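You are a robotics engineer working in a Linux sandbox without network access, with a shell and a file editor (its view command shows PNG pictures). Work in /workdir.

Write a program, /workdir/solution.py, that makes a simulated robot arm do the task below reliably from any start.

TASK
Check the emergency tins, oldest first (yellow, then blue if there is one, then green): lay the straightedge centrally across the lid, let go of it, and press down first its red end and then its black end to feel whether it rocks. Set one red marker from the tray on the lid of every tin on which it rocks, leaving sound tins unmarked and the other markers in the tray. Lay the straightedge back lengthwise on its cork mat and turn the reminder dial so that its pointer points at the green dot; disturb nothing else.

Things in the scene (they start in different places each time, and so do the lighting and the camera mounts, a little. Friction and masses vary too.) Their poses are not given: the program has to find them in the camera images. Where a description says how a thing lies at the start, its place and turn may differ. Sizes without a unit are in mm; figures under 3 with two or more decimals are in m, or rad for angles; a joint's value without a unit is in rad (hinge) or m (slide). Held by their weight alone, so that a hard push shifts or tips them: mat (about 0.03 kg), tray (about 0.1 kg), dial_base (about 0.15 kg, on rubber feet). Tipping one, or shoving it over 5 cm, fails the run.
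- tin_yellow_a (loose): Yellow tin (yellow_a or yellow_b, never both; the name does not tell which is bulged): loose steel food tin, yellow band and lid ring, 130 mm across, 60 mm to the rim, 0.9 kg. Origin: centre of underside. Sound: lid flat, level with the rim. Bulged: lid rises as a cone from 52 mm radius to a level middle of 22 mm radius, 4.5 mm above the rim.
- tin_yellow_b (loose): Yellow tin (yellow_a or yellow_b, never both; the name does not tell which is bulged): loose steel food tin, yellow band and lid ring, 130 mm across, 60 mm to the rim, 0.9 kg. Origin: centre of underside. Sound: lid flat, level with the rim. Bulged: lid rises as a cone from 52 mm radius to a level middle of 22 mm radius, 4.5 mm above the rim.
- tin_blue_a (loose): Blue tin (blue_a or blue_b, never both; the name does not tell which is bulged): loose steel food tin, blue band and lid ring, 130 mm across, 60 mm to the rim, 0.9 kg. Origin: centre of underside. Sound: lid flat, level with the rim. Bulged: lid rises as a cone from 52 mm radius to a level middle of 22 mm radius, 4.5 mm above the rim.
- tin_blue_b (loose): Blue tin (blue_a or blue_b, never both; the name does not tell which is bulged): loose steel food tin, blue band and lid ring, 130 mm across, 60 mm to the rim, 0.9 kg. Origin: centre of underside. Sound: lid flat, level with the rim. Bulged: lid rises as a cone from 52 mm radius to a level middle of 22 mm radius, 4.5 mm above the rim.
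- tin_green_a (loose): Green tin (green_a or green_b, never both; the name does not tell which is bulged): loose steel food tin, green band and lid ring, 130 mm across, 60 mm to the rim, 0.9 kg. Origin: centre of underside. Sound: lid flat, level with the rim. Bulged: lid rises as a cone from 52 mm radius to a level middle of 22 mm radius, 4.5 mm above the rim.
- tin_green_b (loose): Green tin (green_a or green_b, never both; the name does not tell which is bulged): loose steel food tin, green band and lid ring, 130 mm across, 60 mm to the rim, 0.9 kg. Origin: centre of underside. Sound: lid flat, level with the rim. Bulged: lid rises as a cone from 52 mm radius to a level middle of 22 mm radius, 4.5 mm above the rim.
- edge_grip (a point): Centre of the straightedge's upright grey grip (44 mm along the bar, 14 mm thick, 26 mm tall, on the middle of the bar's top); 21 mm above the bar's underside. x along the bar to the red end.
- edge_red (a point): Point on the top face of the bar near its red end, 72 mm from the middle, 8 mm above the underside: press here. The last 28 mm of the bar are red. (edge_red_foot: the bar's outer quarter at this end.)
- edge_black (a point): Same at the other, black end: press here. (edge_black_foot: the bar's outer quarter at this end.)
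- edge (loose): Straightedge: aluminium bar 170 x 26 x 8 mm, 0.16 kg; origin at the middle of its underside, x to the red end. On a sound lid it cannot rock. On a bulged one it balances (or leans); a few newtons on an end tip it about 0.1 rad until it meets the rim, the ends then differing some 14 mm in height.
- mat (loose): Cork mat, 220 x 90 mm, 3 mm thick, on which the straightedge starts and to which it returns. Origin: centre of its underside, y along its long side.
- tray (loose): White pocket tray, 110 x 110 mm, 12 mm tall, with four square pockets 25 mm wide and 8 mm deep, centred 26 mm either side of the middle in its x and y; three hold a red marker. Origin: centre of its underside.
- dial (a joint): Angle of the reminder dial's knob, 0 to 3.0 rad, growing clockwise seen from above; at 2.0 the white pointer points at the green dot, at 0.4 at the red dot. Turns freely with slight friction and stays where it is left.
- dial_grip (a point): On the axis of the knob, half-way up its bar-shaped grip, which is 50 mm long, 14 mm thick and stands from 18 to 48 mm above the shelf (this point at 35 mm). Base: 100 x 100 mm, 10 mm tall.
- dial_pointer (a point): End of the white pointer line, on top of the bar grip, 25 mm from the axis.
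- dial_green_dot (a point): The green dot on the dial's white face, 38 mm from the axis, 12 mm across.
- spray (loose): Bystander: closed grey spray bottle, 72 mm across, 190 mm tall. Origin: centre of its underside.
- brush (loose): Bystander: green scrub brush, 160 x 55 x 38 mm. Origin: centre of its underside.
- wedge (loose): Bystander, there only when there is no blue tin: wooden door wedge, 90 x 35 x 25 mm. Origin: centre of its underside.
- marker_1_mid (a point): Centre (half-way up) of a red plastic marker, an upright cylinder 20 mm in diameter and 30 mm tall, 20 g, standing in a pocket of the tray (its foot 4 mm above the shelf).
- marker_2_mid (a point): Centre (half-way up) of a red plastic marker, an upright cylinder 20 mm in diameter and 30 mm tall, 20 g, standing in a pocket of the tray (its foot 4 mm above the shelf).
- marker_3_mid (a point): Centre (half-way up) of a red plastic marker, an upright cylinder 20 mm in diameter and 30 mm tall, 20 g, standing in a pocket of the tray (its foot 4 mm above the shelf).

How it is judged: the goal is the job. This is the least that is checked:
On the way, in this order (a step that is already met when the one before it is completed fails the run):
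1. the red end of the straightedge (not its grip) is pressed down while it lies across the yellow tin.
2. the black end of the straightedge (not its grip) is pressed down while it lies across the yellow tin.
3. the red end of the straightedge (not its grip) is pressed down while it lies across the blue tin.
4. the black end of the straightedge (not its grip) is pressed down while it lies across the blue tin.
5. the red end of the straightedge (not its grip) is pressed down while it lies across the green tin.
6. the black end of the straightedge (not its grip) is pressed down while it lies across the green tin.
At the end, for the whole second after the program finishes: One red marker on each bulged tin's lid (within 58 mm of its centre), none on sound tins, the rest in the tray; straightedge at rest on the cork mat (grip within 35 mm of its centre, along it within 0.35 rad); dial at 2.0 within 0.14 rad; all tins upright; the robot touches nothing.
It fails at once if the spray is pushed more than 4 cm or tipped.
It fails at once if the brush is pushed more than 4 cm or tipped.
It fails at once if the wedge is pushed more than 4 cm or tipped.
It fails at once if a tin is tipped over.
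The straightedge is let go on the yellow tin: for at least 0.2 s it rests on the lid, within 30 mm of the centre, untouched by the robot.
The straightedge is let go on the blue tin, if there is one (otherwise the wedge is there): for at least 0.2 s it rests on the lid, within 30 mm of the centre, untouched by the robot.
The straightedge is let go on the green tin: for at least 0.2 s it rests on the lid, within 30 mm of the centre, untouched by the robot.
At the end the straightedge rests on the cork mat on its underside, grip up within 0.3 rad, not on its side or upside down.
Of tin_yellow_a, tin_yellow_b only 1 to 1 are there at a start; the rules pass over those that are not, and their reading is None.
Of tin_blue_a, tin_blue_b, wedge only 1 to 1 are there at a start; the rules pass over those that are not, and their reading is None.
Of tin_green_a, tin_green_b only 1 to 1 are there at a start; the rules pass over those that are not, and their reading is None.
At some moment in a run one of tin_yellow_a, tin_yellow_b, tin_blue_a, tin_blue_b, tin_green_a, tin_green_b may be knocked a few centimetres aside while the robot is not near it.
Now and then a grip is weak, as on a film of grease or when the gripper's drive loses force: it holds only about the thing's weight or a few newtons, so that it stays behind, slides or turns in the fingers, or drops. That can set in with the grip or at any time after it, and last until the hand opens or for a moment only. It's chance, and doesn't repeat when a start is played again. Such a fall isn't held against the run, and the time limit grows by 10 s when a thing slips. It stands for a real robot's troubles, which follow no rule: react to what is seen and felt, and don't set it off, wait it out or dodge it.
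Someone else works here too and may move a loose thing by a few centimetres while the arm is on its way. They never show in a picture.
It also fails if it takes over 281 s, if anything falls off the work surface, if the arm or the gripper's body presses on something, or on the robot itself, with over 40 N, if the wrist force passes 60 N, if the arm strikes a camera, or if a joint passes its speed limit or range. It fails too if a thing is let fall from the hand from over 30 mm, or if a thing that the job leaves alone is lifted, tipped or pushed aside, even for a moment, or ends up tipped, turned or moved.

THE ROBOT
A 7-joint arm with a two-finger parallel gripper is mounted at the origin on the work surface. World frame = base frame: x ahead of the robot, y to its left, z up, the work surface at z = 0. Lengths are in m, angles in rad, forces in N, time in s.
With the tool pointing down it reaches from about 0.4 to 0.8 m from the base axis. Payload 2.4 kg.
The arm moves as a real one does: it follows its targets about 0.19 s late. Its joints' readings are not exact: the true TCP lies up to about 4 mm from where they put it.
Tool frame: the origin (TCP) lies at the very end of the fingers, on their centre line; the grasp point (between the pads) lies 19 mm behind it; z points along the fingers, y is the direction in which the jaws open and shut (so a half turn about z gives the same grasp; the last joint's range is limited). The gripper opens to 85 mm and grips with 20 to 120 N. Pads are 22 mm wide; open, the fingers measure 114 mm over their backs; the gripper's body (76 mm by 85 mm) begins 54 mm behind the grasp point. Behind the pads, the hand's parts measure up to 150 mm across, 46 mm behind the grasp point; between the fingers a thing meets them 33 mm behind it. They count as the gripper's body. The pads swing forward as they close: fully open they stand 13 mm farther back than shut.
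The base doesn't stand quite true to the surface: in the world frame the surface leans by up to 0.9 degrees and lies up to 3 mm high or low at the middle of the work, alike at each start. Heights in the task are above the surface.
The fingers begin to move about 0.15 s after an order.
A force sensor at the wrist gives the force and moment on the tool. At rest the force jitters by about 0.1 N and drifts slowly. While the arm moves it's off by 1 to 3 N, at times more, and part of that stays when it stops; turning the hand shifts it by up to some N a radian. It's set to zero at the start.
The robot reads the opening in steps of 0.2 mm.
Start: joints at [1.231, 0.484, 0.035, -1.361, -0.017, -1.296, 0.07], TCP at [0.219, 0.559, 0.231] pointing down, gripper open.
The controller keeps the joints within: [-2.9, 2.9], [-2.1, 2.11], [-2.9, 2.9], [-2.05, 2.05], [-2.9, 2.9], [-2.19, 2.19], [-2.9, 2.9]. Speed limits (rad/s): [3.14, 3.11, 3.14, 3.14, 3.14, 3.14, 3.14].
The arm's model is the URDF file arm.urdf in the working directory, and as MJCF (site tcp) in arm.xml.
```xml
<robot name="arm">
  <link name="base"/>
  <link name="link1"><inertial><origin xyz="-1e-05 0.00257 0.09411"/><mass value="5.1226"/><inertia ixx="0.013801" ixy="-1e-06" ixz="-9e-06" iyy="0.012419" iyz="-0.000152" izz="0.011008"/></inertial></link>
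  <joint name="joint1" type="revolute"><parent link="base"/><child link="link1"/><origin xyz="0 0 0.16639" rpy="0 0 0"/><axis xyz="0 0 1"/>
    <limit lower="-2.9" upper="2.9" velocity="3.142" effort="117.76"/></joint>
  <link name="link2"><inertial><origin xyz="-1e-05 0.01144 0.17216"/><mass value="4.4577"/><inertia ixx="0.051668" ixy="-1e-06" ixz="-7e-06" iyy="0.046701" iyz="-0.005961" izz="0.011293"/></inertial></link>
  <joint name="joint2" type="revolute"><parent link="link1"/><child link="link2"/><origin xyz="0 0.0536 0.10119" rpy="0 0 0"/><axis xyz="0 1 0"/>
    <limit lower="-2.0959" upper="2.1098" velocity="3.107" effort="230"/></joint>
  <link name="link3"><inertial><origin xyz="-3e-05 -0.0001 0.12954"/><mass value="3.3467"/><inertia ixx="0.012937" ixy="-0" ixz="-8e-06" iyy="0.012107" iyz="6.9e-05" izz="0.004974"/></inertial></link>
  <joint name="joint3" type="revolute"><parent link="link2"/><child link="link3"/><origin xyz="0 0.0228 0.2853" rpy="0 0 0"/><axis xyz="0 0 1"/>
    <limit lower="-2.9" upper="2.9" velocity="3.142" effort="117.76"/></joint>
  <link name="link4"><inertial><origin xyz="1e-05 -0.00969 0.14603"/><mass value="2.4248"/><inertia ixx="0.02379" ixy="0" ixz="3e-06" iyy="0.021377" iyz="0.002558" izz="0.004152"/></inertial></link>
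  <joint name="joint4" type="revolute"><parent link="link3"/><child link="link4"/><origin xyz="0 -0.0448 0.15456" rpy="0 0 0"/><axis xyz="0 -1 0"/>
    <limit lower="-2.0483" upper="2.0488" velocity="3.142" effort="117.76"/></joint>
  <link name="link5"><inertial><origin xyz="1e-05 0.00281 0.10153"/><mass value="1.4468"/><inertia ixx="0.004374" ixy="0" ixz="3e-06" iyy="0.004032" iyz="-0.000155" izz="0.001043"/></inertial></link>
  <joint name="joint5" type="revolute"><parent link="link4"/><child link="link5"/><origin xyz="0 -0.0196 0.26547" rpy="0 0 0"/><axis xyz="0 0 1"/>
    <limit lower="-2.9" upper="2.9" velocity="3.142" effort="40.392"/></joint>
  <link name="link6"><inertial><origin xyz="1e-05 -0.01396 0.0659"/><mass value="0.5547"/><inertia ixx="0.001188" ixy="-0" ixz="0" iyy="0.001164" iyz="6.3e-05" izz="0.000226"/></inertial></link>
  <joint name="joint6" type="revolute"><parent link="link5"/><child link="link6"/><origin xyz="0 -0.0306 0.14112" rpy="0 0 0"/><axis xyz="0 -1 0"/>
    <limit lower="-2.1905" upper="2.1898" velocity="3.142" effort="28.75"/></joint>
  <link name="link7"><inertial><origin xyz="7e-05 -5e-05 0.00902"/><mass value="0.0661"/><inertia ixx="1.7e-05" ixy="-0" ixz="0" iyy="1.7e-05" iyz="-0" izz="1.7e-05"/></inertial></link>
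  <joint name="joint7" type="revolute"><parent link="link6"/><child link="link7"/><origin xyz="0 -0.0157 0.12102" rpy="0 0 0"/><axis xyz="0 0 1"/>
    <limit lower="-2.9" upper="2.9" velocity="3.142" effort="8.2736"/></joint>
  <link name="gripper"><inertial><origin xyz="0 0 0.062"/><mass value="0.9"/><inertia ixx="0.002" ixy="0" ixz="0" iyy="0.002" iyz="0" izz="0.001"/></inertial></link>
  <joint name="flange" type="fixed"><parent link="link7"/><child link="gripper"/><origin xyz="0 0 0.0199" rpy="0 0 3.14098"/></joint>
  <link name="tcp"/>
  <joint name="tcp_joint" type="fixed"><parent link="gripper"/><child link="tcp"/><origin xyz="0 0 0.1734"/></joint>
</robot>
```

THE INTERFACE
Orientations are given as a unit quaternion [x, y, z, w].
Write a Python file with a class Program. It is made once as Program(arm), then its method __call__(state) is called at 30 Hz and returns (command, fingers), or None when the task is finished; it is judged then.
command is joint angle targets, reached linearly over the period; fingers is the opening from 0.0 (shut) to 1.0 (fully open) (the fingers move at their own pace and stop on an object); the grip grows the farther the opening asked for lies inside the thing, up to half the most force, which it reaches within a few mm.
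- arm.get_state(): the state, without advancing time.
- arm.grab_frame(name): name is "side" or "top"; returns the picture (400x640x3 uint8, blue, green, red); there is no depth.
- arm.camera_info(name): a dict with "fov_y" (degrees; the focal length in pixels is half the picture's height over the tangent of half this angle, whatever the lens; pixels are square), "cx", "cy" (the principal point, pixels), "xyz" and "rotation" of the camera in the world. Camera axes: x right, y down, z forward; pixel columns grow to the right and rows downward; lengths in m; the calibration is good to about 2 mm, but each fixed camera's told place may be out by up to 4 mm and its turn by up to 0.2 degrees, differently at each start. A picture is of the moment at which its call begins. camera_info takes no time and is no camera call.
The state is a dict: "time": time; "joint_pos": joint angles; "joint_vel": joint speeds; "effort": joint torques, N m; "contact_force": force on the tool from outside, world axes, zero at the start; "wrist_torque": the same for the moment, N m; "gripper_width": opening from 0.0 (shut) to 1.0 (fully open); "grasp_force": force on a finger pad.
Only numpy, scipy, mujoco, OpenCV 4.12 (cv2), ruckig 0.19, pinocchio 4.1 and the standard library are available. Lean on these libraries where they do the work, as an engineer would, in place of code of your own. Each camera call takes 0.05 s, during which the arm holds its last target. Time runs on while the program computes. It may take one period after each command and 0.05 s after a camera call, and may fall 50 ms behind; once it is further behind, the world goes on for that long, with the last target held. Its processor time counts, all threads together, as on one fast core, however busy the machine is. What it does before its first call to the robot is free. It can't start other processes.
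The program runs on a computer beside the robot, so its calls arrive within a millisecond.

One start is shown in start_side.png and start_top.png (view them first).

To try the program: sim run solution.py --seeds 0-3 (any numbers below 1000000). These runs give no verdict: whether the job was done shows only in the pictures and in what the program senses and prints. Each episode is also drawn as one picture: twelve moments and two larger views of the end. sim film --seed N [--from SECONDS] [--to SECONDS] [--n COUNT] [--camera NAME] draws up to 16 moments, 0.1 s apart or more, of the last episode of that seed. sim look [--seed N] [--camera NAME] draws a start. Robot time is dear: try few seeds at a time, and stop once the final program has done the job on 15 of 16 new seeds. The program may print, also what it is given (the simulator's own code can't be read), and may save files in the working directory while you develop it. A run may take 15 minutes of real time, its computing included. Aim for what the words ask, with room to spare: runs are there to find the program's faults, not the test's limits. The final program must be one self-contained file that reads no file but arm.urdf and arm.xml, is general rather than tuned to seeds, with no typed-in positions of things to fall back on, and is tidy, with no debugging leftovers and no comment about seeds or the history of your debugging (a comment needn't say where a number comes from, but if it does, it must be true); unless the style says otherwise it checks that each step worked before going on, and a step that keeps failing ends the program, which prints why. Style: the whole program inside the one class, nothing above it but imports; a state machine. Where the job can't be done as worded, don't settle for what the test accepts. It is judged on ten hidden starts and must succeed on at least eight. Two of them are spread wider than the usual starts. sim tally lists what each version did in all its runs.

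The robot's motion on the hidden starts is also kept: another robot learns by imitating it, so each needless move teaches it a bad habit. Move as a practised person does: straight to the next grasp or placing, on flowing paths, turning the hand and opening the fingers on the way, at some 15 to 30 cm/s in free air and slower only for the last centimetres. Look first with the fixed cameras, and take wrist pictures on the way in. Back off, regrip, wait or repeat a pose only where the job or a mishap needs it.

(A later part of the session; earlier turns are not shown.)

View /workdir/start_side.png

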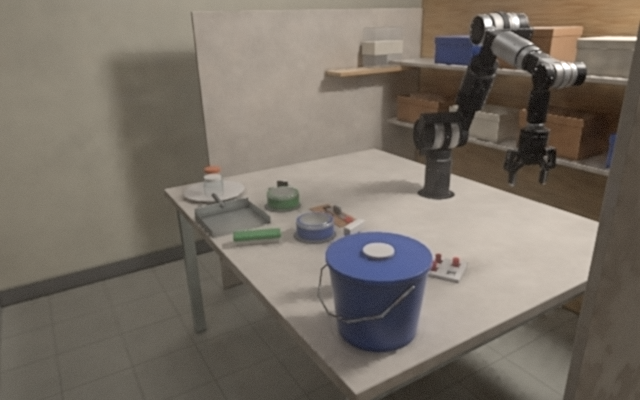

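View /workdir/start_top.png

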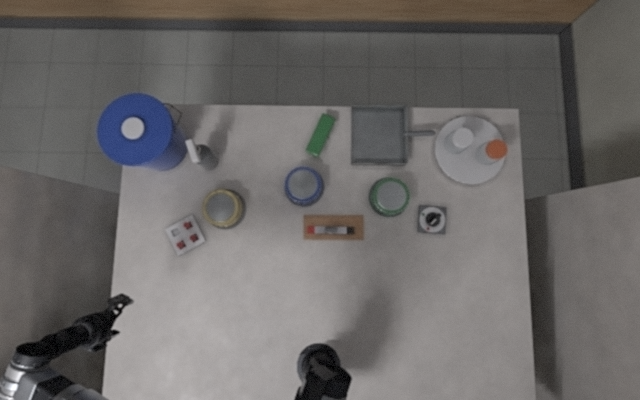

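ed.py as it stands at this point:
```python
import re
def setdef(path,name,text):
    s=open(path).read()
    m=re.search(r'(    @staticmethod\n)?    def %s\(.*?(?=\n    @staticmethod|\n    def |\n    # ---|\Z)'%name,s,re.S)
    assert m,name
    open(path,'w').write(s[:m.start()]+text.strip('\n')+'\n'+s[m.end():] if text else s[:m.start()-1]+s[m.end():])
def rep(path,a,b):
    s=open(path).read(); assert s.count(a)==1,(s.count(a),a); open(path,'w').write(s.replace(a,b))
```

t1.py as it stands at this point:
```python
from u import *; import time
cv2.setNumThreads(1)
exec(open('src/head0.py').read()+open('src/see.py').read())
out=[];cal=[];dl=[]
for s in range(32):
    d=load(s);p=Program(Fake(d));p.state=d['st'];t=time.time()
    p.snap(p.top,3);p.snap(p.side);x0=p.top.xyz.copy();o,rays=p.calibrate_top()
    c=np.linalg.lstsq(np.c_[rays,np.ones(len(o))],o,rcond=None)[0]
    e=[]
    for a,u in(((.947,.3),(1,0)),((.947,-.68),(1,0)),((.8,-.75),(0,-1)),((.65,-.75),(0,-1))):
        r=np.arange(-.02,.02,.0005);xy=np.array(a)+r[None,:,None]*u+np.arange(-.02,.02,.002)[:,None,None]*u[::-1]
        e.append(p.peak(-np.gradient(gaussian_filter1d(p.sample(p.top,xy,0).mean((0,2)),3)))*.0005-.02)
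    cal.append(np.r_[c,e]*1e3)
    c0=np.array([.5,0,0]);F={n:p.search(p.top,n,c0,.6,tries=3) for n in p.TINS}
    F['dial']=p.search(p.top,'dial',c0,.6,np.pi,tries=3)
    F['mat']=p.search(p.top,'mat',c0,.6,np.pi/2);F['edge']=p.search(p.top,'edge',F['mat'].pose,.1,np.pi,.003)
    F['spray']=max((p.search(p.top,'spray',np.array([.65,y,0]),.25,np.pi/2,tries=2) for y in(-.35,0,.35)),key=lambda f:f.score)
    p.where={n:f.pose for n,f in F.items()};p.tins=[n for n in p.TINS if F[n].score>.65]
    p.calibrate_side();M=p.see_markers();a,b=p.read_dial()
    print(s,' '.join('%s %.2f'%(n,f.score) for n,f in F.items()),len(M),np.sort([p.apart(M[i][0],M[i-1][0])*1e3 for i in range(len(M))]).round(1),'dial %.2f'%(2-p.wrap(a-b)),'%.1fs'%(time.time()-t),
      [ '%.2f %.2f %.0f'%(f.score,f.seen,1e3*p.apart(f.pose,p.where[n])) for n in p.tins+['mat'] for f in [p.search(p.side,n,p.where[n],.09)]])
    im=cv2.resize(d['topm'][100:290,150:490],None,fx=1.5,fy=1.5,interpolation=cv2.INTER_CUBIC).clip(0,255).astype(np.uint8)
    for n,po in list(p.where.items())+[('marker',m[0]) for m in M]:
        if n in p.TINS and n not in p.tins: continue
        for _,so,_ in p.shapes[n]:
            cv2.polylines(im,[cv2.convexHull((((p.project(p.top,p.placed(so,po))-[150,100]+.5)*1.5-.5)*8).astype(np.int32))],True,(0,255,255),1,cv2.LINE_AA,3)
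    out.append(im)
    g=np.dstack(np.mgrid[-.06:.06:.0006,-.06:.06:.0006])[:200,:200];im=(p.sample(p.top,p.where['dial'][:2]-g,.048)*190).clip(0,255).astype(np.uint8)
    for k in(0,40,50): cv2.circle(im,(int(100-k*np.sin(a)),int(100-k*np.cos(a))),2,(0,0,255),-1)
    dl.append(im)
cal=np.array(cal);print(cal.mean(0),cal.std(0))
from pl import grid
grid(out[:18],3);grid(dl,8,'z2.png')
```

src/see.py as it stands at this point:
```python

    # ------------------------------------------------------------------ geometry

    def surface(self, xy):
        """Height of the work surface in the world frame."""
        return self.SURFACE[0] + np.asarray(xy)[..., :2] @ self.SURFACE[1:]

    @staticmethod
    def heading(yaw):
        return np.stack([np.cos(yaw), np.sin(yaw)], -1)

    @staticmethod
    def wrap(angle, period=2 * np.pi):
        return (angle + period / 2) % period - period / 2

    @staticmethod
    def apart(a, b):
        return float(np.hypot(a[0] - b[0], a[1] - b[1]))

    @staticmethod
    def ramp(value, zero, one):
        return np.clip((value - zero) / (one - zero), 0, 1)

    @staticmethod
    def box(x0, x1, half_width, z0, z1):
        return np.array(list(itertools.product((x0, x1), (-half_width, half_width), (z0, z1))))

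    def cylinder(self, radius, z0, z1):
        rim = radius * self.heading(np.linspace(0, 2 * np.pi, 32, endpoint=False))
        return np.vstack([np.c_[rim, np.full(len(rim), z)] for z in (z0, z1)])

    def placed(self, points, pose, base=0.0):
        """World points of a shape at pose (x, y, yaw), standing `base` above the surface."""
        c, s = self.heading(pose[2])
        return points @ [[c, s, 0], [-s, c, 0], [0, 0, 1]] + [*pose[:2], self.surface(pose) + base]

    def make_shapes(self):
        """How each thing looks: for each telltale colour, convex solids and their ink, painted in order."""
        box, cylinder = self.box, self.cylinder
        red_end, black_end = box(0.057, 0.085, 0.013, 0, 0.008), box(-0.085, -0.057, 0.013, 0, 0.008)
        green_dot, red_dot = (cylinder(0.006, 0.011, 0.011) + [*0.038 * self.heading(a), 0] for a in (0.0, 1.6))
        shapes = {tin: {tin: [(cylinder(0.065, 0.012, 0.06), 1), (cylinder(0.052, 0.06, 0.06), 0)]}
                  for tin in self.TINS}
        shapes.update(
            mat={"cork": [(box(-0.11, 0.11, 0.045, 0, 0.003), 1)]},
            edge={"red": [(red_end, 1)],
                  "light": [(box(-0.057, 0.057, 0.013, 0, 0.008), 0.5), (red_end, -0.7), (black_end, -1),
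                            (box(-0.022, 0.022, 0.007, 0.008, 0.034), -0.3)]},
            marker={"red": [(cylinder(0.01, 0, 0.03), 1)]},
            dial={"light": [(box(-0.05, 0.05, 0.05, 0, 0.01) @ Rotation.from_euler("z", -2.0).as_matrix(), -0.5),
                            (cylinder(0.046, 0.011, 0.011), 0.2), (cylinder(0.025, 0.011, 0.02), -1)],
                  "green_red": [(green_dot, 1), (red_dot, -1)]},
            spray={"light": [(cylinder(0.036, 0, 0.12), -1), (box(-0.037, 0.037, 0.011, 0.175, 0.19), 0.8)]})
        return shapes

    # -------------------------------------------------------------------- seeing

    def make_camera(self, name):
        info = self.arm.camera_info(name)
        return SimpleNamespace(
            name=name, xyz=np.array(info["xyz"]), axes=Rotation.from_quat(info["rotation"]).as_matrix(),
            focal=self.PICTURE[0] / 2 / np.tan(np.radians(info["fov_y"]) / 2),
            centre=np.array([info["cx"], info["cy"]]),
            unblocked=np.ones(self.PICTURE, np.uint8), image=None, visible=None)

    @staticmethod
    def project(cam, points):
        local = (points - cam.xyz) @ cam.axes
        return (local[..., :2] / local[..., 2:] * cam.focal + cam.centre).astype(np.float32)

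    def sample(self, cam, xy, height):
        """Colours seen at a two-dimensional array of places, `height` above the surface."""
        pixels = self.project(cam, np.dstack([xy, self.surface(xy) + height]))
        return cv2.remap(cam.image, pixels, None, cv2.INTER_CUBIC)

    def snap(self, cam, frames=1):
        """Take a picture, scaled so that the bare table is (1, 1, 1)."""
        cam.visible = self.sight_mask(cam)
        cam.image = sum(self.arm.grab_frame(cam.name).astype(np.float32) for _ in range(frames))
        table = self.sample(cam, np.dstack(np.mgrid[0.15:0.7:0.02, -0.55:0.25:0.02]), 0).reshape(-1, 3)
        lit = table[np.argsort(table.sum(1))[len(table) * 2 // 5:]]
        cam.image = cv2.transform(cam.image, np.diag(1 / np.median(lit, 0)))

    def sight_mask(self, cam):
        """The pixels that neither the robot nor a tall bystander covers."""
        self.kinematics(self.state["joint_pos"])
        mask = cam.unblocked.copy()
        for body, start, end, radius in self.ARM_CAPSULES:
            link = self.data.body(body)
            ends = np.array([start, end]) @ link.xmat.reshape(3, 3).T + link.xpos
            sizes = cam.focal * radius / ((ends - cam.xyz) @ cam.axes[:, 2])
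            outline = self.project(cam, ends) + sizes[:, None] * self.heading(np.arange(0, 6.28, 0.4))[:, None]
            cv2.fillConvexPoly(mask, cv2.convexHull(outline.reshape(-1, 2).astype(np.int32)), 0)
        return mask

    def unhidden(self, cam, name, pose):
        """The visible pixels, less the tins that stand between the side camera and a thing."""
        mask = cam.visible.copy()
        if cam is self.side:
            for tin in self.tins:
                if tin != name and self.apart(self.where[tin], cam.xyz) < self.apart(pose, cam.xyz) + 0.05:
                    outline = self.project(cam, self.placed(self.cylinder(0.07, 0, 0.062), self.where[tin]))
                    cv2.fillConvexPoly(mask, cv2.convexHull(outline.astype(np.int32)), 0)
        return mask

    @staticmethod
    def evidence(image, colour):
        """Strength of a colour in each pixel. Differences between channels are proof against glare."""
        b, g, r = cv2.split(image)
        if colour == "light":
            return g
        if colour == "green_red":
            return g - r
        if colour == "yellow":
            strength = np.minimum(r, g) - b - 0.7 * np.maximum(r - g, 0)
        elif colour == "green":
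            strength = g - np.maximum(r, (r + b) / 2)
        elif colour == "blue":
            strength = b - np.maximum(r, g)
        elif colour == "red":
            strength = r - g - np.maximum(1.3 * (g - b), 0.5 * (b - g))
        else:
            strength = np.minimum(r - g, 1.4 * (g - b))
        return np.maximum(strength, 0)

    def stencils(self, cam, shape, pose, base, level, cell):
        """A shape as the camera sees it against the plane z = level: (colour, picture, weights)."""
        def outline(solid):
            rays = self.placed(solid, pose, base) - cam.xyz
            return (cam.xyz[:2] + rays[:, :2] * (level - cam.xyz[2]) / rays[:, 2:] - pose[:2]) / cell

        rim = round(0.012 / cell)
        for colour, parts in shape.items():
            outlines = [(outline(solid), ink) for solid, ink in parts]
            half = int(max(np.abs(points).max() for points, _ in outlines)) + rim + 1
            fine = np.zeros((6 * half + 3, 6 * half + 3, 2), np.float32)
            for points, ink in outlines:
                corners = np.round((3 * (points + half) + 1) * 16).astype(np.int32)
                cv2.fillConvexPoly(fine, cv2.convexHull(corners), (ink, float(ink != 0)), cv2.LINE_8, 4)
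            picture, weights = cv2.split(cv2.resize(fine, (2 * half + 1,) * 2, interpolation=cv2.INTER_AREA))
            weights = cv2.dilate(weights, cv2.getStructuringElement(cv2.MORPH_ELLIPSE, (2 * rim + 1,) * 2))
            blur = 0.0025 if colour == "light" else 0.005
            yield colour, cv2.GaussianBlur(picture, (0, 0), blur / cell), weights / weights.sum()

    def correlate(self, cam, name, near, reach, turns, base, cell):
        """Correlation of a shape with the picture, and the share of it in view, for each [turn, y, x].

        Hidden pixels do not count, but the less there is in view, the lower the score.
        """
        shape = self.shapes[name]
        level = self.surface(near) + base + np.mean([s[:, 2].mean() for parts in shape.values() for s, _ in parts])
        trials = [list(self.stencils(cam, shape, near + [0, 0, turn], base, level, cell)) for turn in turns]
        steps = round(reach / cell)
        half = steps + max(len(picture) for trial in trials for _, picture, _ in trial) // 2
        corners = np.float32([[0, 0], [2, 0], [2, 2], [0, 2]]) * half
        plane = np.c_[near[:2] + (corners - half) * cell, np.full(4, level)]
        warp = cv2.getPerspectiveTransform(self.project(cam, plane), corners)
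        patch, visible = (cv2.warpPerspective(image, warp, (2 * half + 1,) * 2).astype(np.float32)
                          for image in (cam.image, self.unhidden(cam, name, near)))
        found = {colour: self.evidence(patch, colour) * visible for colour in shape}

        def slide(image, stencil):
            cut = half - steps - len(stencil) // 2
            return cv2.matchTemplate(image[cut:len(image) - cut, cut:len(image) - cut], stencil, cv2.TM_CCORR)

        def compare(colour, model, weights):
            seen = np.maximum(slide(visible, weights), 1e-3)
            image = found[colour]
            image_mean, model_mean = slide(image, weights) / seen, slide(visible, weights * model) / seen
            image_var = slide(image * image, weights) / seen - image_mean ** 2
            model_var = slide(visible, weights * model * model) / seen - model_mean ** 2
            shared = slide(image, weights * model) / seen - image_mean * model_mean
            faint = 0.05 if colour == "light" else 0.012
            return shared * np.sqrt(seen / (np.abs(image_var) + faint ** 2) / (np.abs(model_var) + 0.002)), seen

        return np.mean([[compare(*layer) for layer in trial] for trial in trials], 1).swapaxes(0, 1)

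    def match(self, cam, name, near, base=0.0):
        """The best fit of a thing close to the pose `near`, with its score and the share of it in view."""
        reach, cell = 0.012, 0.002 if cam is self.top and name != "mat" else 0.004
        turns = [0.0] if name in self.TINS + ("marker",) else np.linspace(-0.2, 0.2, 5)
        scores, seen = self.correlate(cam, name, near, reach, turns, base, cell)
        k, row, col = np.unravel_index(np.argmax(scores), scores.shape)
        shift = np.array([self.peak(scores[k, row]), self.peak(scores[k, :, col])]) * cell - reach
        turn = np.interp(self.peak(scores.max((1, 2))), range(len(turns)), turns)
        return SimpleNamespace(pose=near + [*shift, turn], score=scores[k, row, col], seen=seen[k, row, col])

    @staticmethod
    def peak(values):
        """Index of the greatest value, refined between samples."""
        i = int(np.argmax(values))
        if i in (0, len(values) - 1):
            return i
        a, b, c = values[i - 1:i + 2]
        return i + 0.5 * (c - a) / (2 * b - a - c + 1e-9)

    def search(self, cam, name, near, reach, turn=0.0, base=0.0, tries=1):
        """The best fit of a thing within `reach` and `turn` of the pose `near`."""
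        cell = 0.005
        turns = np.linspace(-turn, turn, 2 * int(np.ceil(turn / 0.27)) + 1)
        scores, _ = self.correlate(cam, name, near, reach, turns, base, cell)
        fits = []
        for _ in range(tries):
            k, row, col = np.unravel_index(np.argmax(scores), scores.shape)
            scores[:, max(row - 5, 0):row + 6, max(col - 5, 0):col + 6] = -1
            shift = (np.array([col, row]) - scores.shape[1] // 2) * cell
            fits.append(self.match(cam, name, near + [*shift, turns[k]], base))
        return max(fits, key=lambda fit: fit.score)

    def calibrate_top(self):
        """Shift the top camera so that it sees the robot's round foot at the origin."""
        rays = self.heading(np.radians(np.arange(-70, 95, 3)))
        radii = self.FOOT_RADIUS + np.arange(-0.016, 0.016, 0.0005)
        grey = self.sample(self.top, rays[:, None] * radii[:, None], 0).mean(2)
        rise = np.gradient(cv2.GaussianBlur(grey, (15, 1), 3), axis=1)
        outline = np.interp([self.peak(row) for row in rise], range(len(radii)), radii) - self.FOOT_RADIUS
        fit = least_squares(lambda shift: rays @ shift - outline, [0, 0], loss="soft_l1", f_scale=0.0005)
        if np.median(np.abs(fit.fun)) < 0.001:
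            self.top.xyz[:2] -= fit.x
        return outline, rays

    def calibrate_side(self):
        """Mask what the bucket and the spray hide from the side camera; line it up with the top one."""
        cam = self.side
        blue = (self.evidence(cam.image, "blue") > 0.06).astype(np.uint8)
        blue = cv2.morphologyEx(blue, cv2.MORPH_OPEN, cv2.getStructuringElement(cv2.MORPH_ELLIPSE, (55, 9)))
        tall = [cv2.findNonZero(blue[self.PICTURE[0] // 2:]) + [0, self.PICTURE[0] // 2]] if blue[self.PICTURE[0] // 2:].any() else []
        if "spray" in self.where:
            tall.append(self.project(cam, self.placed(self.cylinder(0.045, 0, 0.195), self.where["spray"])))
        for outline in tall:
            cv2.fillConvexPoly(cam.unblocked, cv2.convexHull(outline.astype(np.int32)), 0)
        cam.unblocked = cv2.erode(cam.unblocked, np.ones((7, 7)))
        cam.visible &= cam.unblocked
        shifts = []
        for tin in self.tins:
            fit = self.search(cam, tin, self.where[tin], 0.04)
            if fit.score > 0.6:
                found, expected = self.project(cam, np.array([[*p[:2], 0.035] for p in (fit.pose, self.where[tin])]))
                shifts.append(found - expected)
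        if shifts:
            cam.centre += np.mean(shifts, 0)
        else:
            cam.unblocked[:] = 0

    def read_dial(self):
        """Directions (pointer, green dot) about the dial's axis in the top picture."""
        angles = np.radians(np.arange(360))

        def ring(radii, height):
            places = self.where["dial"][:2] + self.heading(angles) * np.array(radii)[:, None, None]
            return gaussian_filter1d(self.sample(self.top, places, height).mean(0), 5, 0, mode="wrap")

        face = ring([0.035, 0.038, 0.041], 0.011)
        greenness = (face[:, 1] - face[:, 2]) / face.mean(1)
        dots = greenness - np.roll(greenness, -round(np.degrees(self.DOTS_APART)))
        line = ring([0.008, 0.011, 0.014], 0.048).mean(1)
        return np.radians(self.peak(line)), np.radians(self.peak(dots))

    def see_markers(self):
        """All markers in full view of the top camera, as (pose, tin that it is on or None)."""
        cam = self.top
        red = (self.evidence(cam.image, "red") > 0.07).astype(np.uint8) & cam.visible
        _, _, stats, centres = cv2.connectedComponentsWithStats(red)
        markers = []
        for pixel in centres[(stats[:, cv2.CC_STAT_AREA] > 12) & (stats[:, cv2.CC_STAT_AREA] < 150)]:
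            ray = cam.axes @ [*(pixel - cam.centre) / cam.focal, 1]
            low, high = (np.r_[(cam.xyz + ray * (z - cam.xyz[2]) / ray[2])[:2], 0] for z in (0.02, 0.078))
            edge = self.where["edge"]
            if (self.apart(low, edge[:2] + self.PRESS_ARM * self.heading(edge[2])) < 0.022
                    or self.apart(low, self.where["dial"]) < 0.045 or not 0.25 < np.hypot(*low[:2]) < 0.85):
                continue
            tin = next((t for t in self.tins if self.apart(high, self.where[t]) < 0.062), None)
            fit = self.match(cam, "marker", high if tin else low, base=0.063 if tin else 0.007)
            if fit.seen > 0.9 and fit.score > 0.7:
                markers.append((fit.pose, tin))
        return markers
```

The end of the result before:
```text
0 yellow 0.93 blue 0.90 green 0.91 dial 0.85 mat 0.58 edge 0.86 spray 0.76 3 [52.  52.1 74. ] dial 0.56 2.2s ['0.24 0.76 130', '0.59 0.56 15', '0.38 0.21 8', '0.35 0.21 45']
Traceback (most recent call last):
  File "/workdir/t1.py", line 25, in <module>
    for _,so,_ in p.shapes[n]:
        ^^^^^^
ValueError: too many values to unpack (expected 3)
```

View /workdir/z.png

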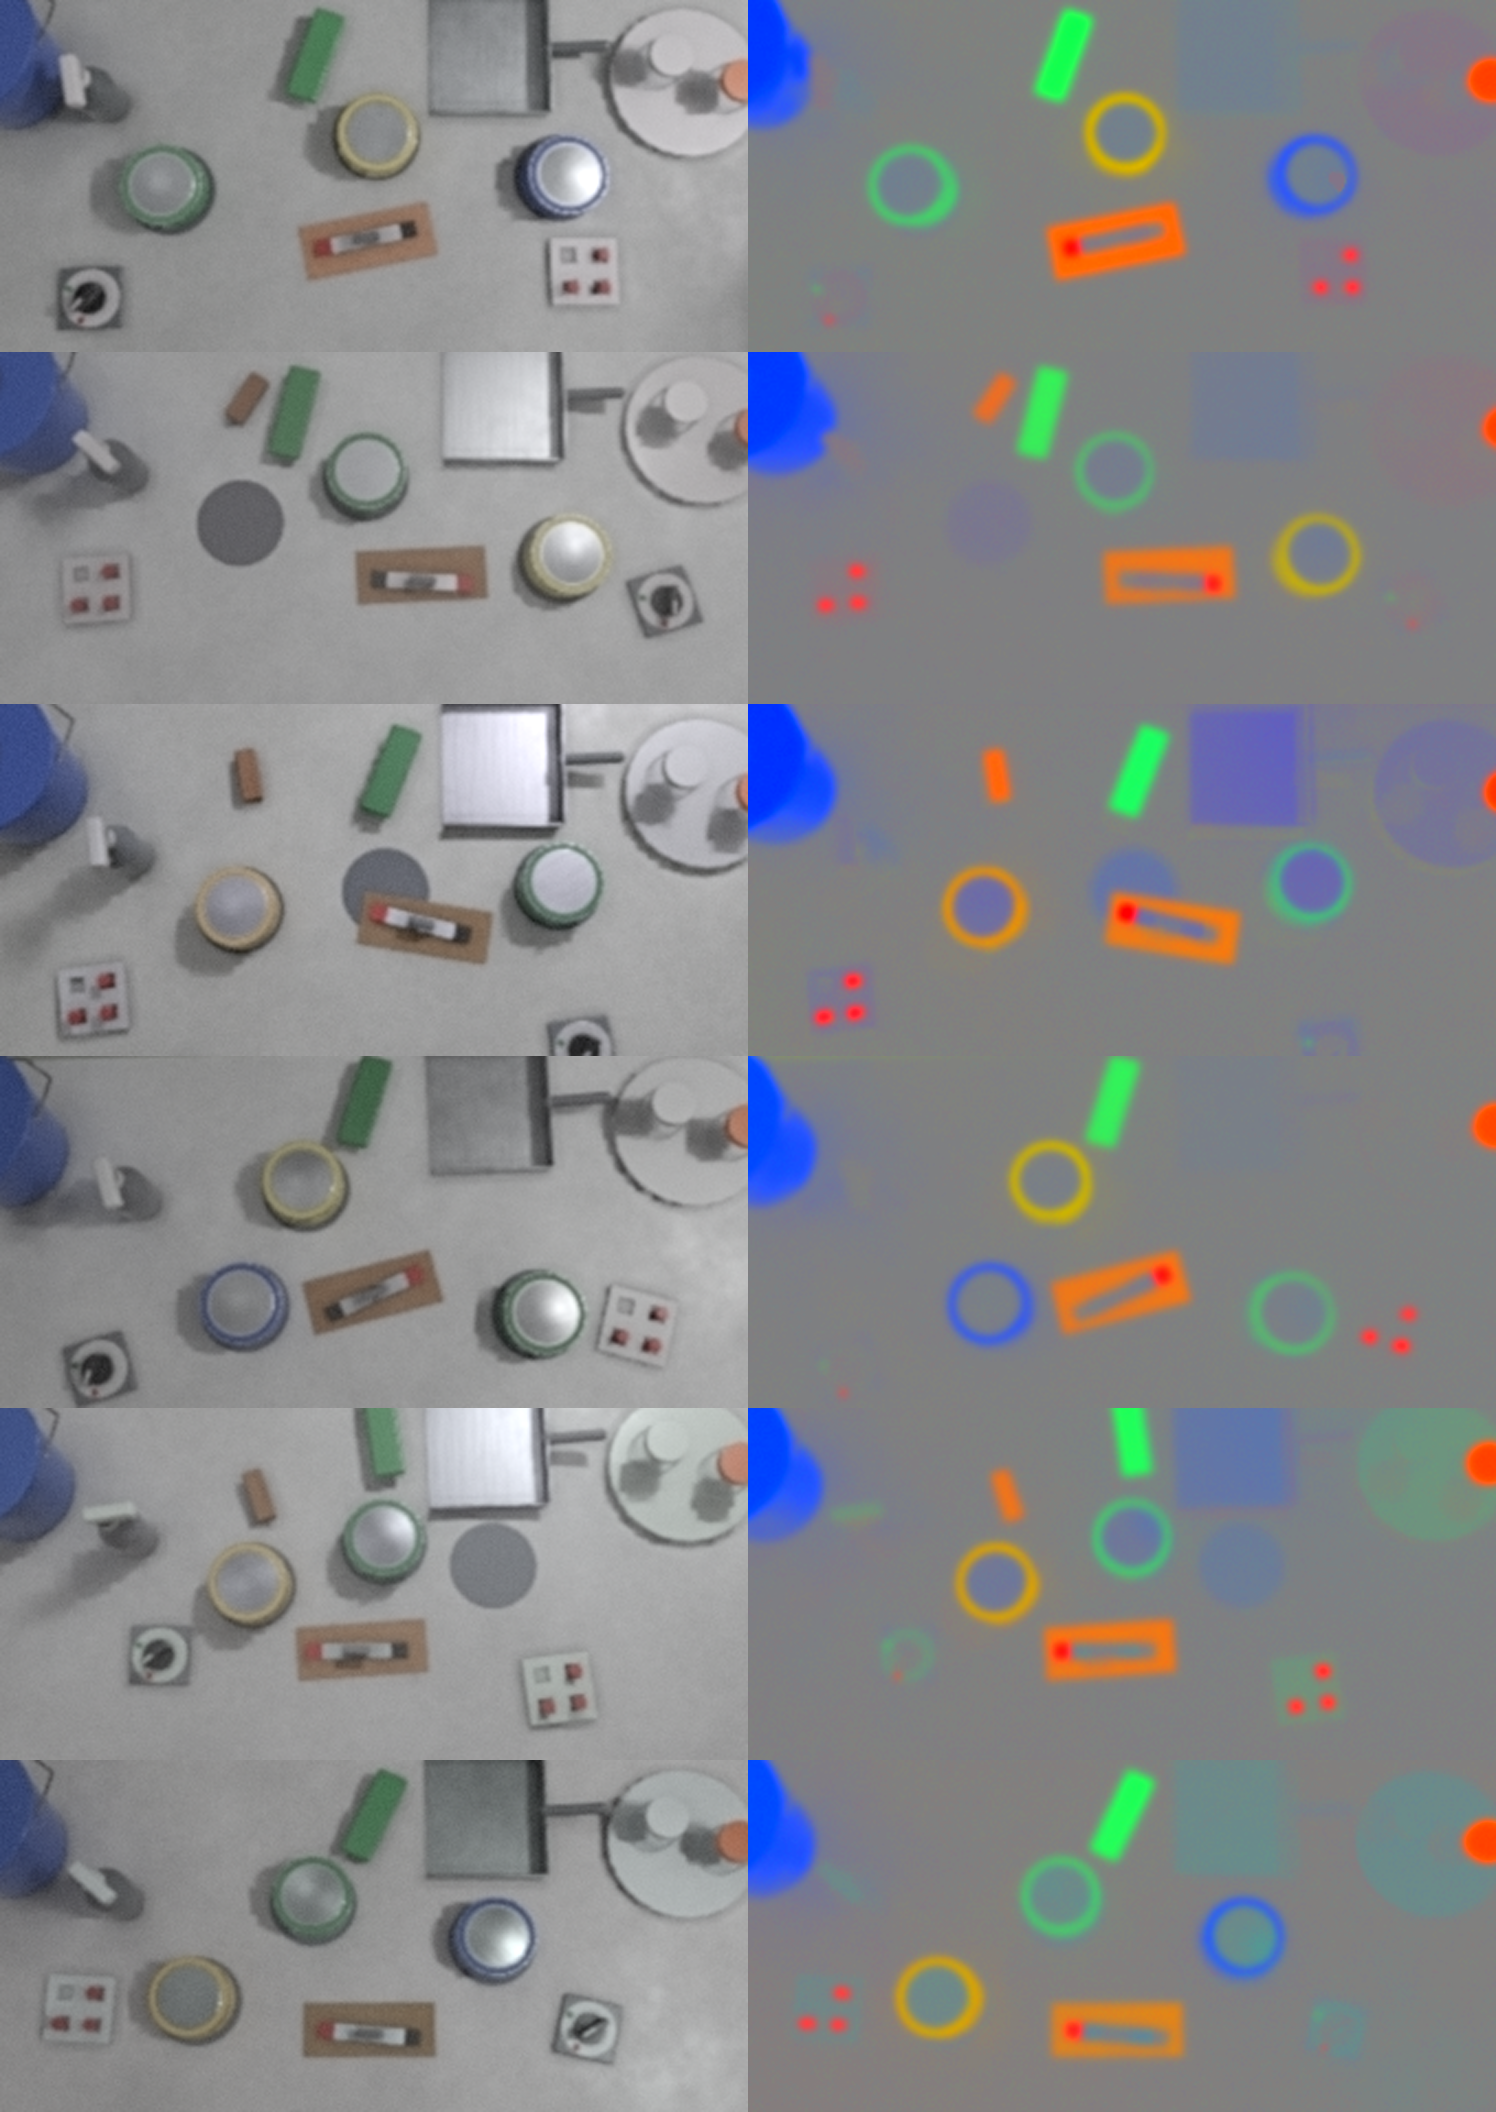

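```bash
cd /workdir; python - <<'E'
from ed import *
P='src/see.py'
s=open(P).read();a=s.index("        blue = (self.evidence(cam.image");b=s.index("        cam.visible &= cam.unblocked")
s=s[:a]+'''        blue = (self.evidence(cam.image, "blue") > 0.06).astype(np.uint8)
        cv2.drawContours(blue, cv2.findContours(blue, cv2.RETR_EXTERNAL, cv2.CHAIN_APPROX_SIMPLE)[0], -1, 1, -1)
        bucket = cv2.morphologyEx(blue, cv2.MORPH_OPEN, cv2.getStructuringElement(cv2.MORPH_ELLIPSE, (49, 49)))
        spray = self.project(cam, self.placed(self.box(-0.042, 0.042, 0.025, 0, 0.19), self.where["spray"]))
        blocked = cv2.fillConvexPoly(bucket, cv2.convexHull(spray.astype(np.int32)), 1)
        cam.unblocked = 1 - cv2.dilate(blocked, np.ones((7, 7)))
'''+s[b:]
s=s.replace('0, 0.003), 1)]}','0, 0.003), 1), (box(-0.08, 0.08, 0.02, 0, 0.003), 0.6)]}')
s=s.replace('''    def calibrate_top''','''    def find(self, name, turn=0.0, base=0.0):
        """The best fit of a thing in the top picture, anywhere on the arc that the arm can reach."""
        sectors = [np.r_[0.6 * self.heading(bearing), 0] for bearing in (-0.68, 0.0, 0.68)]
        return max((self.search(self.top, name, middle, 0.24, turn, base) for middle in sectors),
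                   key=lambda fit: fit.score)

    def calibrate_top''').replace('cell = 0.005','cell = 0.006')
open(P,'w').write(s)
P='t1.py'
s=open(P).read();a=s.index("    c0=");b=s.index("    p.where=")
s=s[:a]+'''    F={n:p.find(n) for n in p.TINS}
    F['dial']=p.find('dial',np.pi)
    F['mat']=p.find('mat',np.pi/2);F['edge']=p.search(p.top,'edge',F['mat'].pose,.1,np.pi,.003)
    F['spray']=p.find('spray',np.pi/2)
'''+s[b:]
s=s.replace("for _,so,_ in p.shapes[n]:","for so,_ in sum(p.shapes[n].values(),[]):").replace("'dial %.2f'%(2-p.wrap(a-b))","'dial %.2f %.2f'%(2-p.wrap(a-b),p.wrap(b-p.where['dial'][2])),p.where['spray'][:2]").replace('out[:18]','out[14:]')
open(P,'w').write(s)
E
python t1.py
```

View /workdir/z.png

```text
0 yellow 0.93 blue 0.90 green 0.91 dial 0.85 mat 0.79 edge 0.86 spray 0.72 3 [52.  52.1 74. ] dial 0.56 -0.01 [0.701 0.138] 1.5s ['0.24 0.66 134', '0.61 0.62 1', '0.38 0.18 43', '0.33 0.51 13']
1 yellow 0.93 blue 0.91 green 0.90 dial 0.84 mat 0.79 edge 0.83 spray 0.76 3 [51.3 52.1 73.6] dial 0.83 -0.00 [0.67  0.401] 1.6s ['0.75 0.86 0', '0.51 0.44 5', '0.57 0.98 2', '0.38 0.18 84']
2 yellow 0.91 blue 0.92 green 0.90 dial 0.82 mat 0.83 edge 0.82 spray 0.73 3 [51.5 52.2 73.7] dial 0.64 0.00 [0.738 0.063] 1.5s ['0.21 0.60 121', '0.55 0.44 34', '0.44 0.26 44', '0.30 0.50 15']
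3 yellow 0.91 blue 0.86 green 0.90 dial 0.84 mat 0.77 edge 0.81 spray 0.70 3 [51.8 52.7 73.9] dial 0.30 -0.00 [0.424 0.218] 1.6s ['0.74 0.89 6', '0.68 0.81 9', '0.75 0.90 5', '0.22 0.25 62']
4 yellow 0.93 blue 0.25 green 0.91 dial 0.84 mat 0.79 edge 0.82 spray 0.72 3 [52.1 52.4 74.1] dial 0.37 -0.02 [ 0.654 -0.005] 1.4s ['0.43 0.33 1', '0.64 0.69 1', '0.43 0.86 11']
5 yellow 0.92 blue 0.87 green 0.88 dial 0.84 mat 0.82 edge 0.84 spray 0.68 3 [51.8 52.  73.5] dial 0.66 0.00 [0.71  0.012] 1.4s ['0.44 0.31 24', '0.59 0.54 20', '0.01 0.10 87', '0.31 0.74 9']
6 yellow 0.92 blue 0.22 green 0.90 dial 0.78 mat 0.74 edge 0.81 spray 0.72 3 [51.8 52.3 73.9] dial 0.56 -0.03 [ 0.6   -0.309] 1.4s ['0.77 1.00 0', '0.55 0.51 4', '0.53 0.85 10']
7 yellow 0.92 blue 0.93 green 0.91 dial 0.85 mat 0.79 edge 0.84 spray 0.72 3 [51.9 52.1 73.3] dial 0.32 0.00 [0.707 0.404] 1.5s ['0.55 0.50 2', '0.76 0.93 1', '0.74 0.91 1', '0.08 0.08 41']
8 yellow 0.93 blue 0.80 green 0.91 dial 0.83 mat 0.74 edge 0.86 spray 0.69 3 [51.7 52.2 73.8] dial 0.22 -0.01 [0.533 0.201] 1.6s ['0.62 0.75 2', '0.62 1.00 2', '0.00 0.78 122', '0.43 0.29 11']
9 yellow 0.86 blue 0.87 green 0.92 dial 0.84 mat 0.79 edge 0.87 spray 0.65 3 [51.9 52.3 73.7] dial 0.61 0.00 [ 0.623 -0.275] 1.5s ['0.75 1.00 0', '0.60 0.56 7', '0.21 0.11 13', '0.39 0.78 38']
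10 yellow 0.95 blue 0.29 green 0.91 dial 0.82 mat 0.79 edge 0.86 spray 0.78 3 [50.9 51.3 72.8] dial 0.70 -0.01 [0.692 0.371] 1.6s ['0.81 1.00 0', '0.58 0.70 4', '0.42 0.78 23']
11 yellow 0.94 blue 0.91 green 0.89 dial 0.83 mat 0.76 edge 0.83 spray 0.67 3 [52.3 52.6 74.4] dial 0.40 -0.02 [0.545 0.173] 1.4s ['0.80 0.99 1', '0.14 0.07 30', '0.59 1.00 65', '0.42 0.50 16']
12 yellow 0.92 blue 0.90 green 0.90 dial 0.84 mat 0.80 edge 0.89 spray 0.70 3 [51.8 52.1 73.3] dial 0.82 0.00 [0.559 0.405] 1.4s ['0.83 1.00 1', '0.77 1.00 1', '0.01 0.11 112', '0.54 0.91 33']
13 yellow 0.89 blue 0.40 green 0.85 dial 0.82 mat 0.81 edge 0.86 spray 0.65 3 [51.8 52.  73.7] dial 0.55 0.00 [ 0.647 -0.18 ] 1.5s ['0.02 0.25 103', '0.55 0.48 7', '0.54 1.00 15']
14 yellow 0.93 blue 0.26 green 0.91 dial 0.83 mat 0.82 edge 0.81 spray 0.63 3 [51.5 51.7 73.5] dial 0.95 0.00 [ 0.719 -0.6  ] 1.5s ['0.17 0.11 26', '0.79 1.00 1', '0.38 0.91 17']
15 yellow 0.91 blue 0.20 green 0.83 dial 0.81 mat 0.70 edge 0.80 spray 0.73 3 [52.1 52.5 73.8] dial 0.29 -0.01 [0.599 0.275] 1.5s ['0.80 1.00 2', '0.65 1.00 1', '0.38 0.82 12']
16 yellow 0.93 blue 0.30 green 0.88 dial 0.82 mat 0.77 edge 0.80 spray 0.78 3 [51.7 52.4 74.5] dial 0.47 0.01 [0.687 0.409] 1.4s ['0.03 0.49 112', '0.57 0.57 13', '0.40 0.66 13']
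17 yellow 0.92 blue 0.90 green 0.91 dial 0.84 mat 0.81 edge 0.82 spray 0.74 3 [51.9 52.  73.5] dial 0.62 0.00 [0.672 0.346] 1.4s ['0.78 1.00 1', '0.63 0.60 5', '0.77 0.98 3', '0.50 0.73 2']
18 yellow 0.94 blue 0.88 green 0.91 dial 0.83 mat 0.76 edge 0.79 spray 0.85 3 [51.7 52.1 72.9] dial 0.72 -0.01 [0.683 0.347] 1.5s ['0.70 0.76 4', '0.79 0.95 6', '0.65 0.77 14', '0.42 0.49 8']
19 yellow 0.88 blue 0.90 green 0.82 dial 0.76 mat 0.73 edge 0.85 spray 0.58 3 [50.9 52.1 73.9] dial 0.83 0.00 [ 0.658 -0.162] 1.6s ['0.47 0.73 139', '0.41 0.23 1', '0.77 0.98 1', '0.41 1.00 18']
20 yellow 0.87 blue 0.38 green 0.88 dial 0.82 mat 0.75 edge 0.83 spray 0.73 3 [52.  53.7 74.3] dial 0.95 -0.01 [0.605 0.263] 1.5s ['0.74 1.00 2', '0.77 1.00 4', '0.35 0.21 22']
21 yellow 0.86 blue 0.27 green 0.87 dial 0.80 mat 0.81 edge 0.79 spray 0.74 3 [51.7 52.2 73.5] dial 0.83 -0.01 [0.623 0.263] 1.6s ['0.74 0.88 2', '0.78 1.00 3', '0.31 0.22 17']
22 yellow 0.91 blue 0.24 green 0.90 dial 0.83 mat 0.75 edge 0.75 spray 0.61 3 [52.4 52.5 73.9] dial 0.75 0.01 [0.811 0.138] 1.5s ['0.60 0.59 4', '0.69 0.82 1', '0.26 0.12 58']
23 yellow 0.91 blue 0.81 green 0.88 dial 0.83 mat 0.78 edge 0.83 spray 0.80 3 [51.2 51.8 73.6] dial 0.75 -0.01 [0.701 0.384] 1.5s ['0.68 0.77 2', '0.69 0.88 9', '0.76 0.99 6', '0.19 0.13 39']
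24 yellow 0.91 blue 0.37 green 0.92 dial 0.84 mat 0.80 edge 0.86 spray 0.70 3 [51.8 52.1 73.9] dial 0.27 -0.01 [ 0.592 -0.389] 1.5s ['0.56 0.54 7', '0.54 0.39 9', '0.29 0.92 12']
25 yellow 0.91 blue 0.28 green 0.87 dial 0.83 mat 0.80 edge 0.79 spray 0.73 3 [51.2 52.4 73.8] dial 0.96 -0.01 [ 0.611 -0.253] 1.4s ['0.41 0.47 14', '0.73 0.92 0', '0.36 0.61 13']
26 yellow 0.95 blue 0.89 green 0.88 dial 0.84 mat 0.82 edge 0.80 spray 0.71 3 [52.2 52.9 74.7] dial 0.34 -0.01 [ 0.481 -0.228] 1.5s ['0.81 0.99 1', '0.79 1.00 6', '0.30 0.52 85', '0.42 0.51 9']
27 yellow 0.93 blue 0.88 green 0.87 dial 0.79 mat 0.73 edge 0.72 spray 0.71 3 [51.6 52.4 73.3] dial 0.77 0.01 [ 0.435 -0.317] 1.5s ['0.65 0.65 3', '0.79 1.00 0', '0.03 0.04 30', '0.43 0.95 29']
28 yellow 0.82 blue 0.31 green 0.84 dial 0.84 mat 0.76 edge 0.81 spray 0.79 3 [51.4 52.1 73.5] dial 0.85 -0.02 [0.653 0.415] 1.4s ['0.28 0.42 115', '0.76 1.00 2', '0.69 1.00 15']
29 yellow 0.94 blue 0.89 green 0.84 dial 0.84 mat 0.79 edge 0.85 spray 0.75 3 [52.1 52.2 73.3] dial 0.59 0.02 [0.704 0.548] 1.5s ['0.80 1.00 1', '0.79 1.00 0', '0.37 0.30 14', '0.44 1.00 17']
30 yellow 0.92 blue 0.91 green 0.83 dial 0.80 mat 0.79 edge 0.82 spray 0.69 3 [51.3 52.5 73.5] dial 0.60 -0.00 [0.494 0.284] 1.5s ['0.81 1.00 1', '0.21 0.30 74', '0.75 1.00 2', '0.43 0.79 20']
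31 yellow 0.92 blue 0.92 green 0.88 dial 0.84 mat 0.78 edge 0.82 spray 0.65 3 [51.6 52.3 74.2] dial 0.47 0.00 [0.695 0.341] 1.4s ['0.03 0.51 102', '0.75 0.90 2', '0.70 0.84 1', '0.44 0.39 25']
[ 0.537  0.861  0.485  0.453 -0.085 -1.484 -1.286] [3.229 2.601 0.85  1.75  2.44  2.273 2.002]
```

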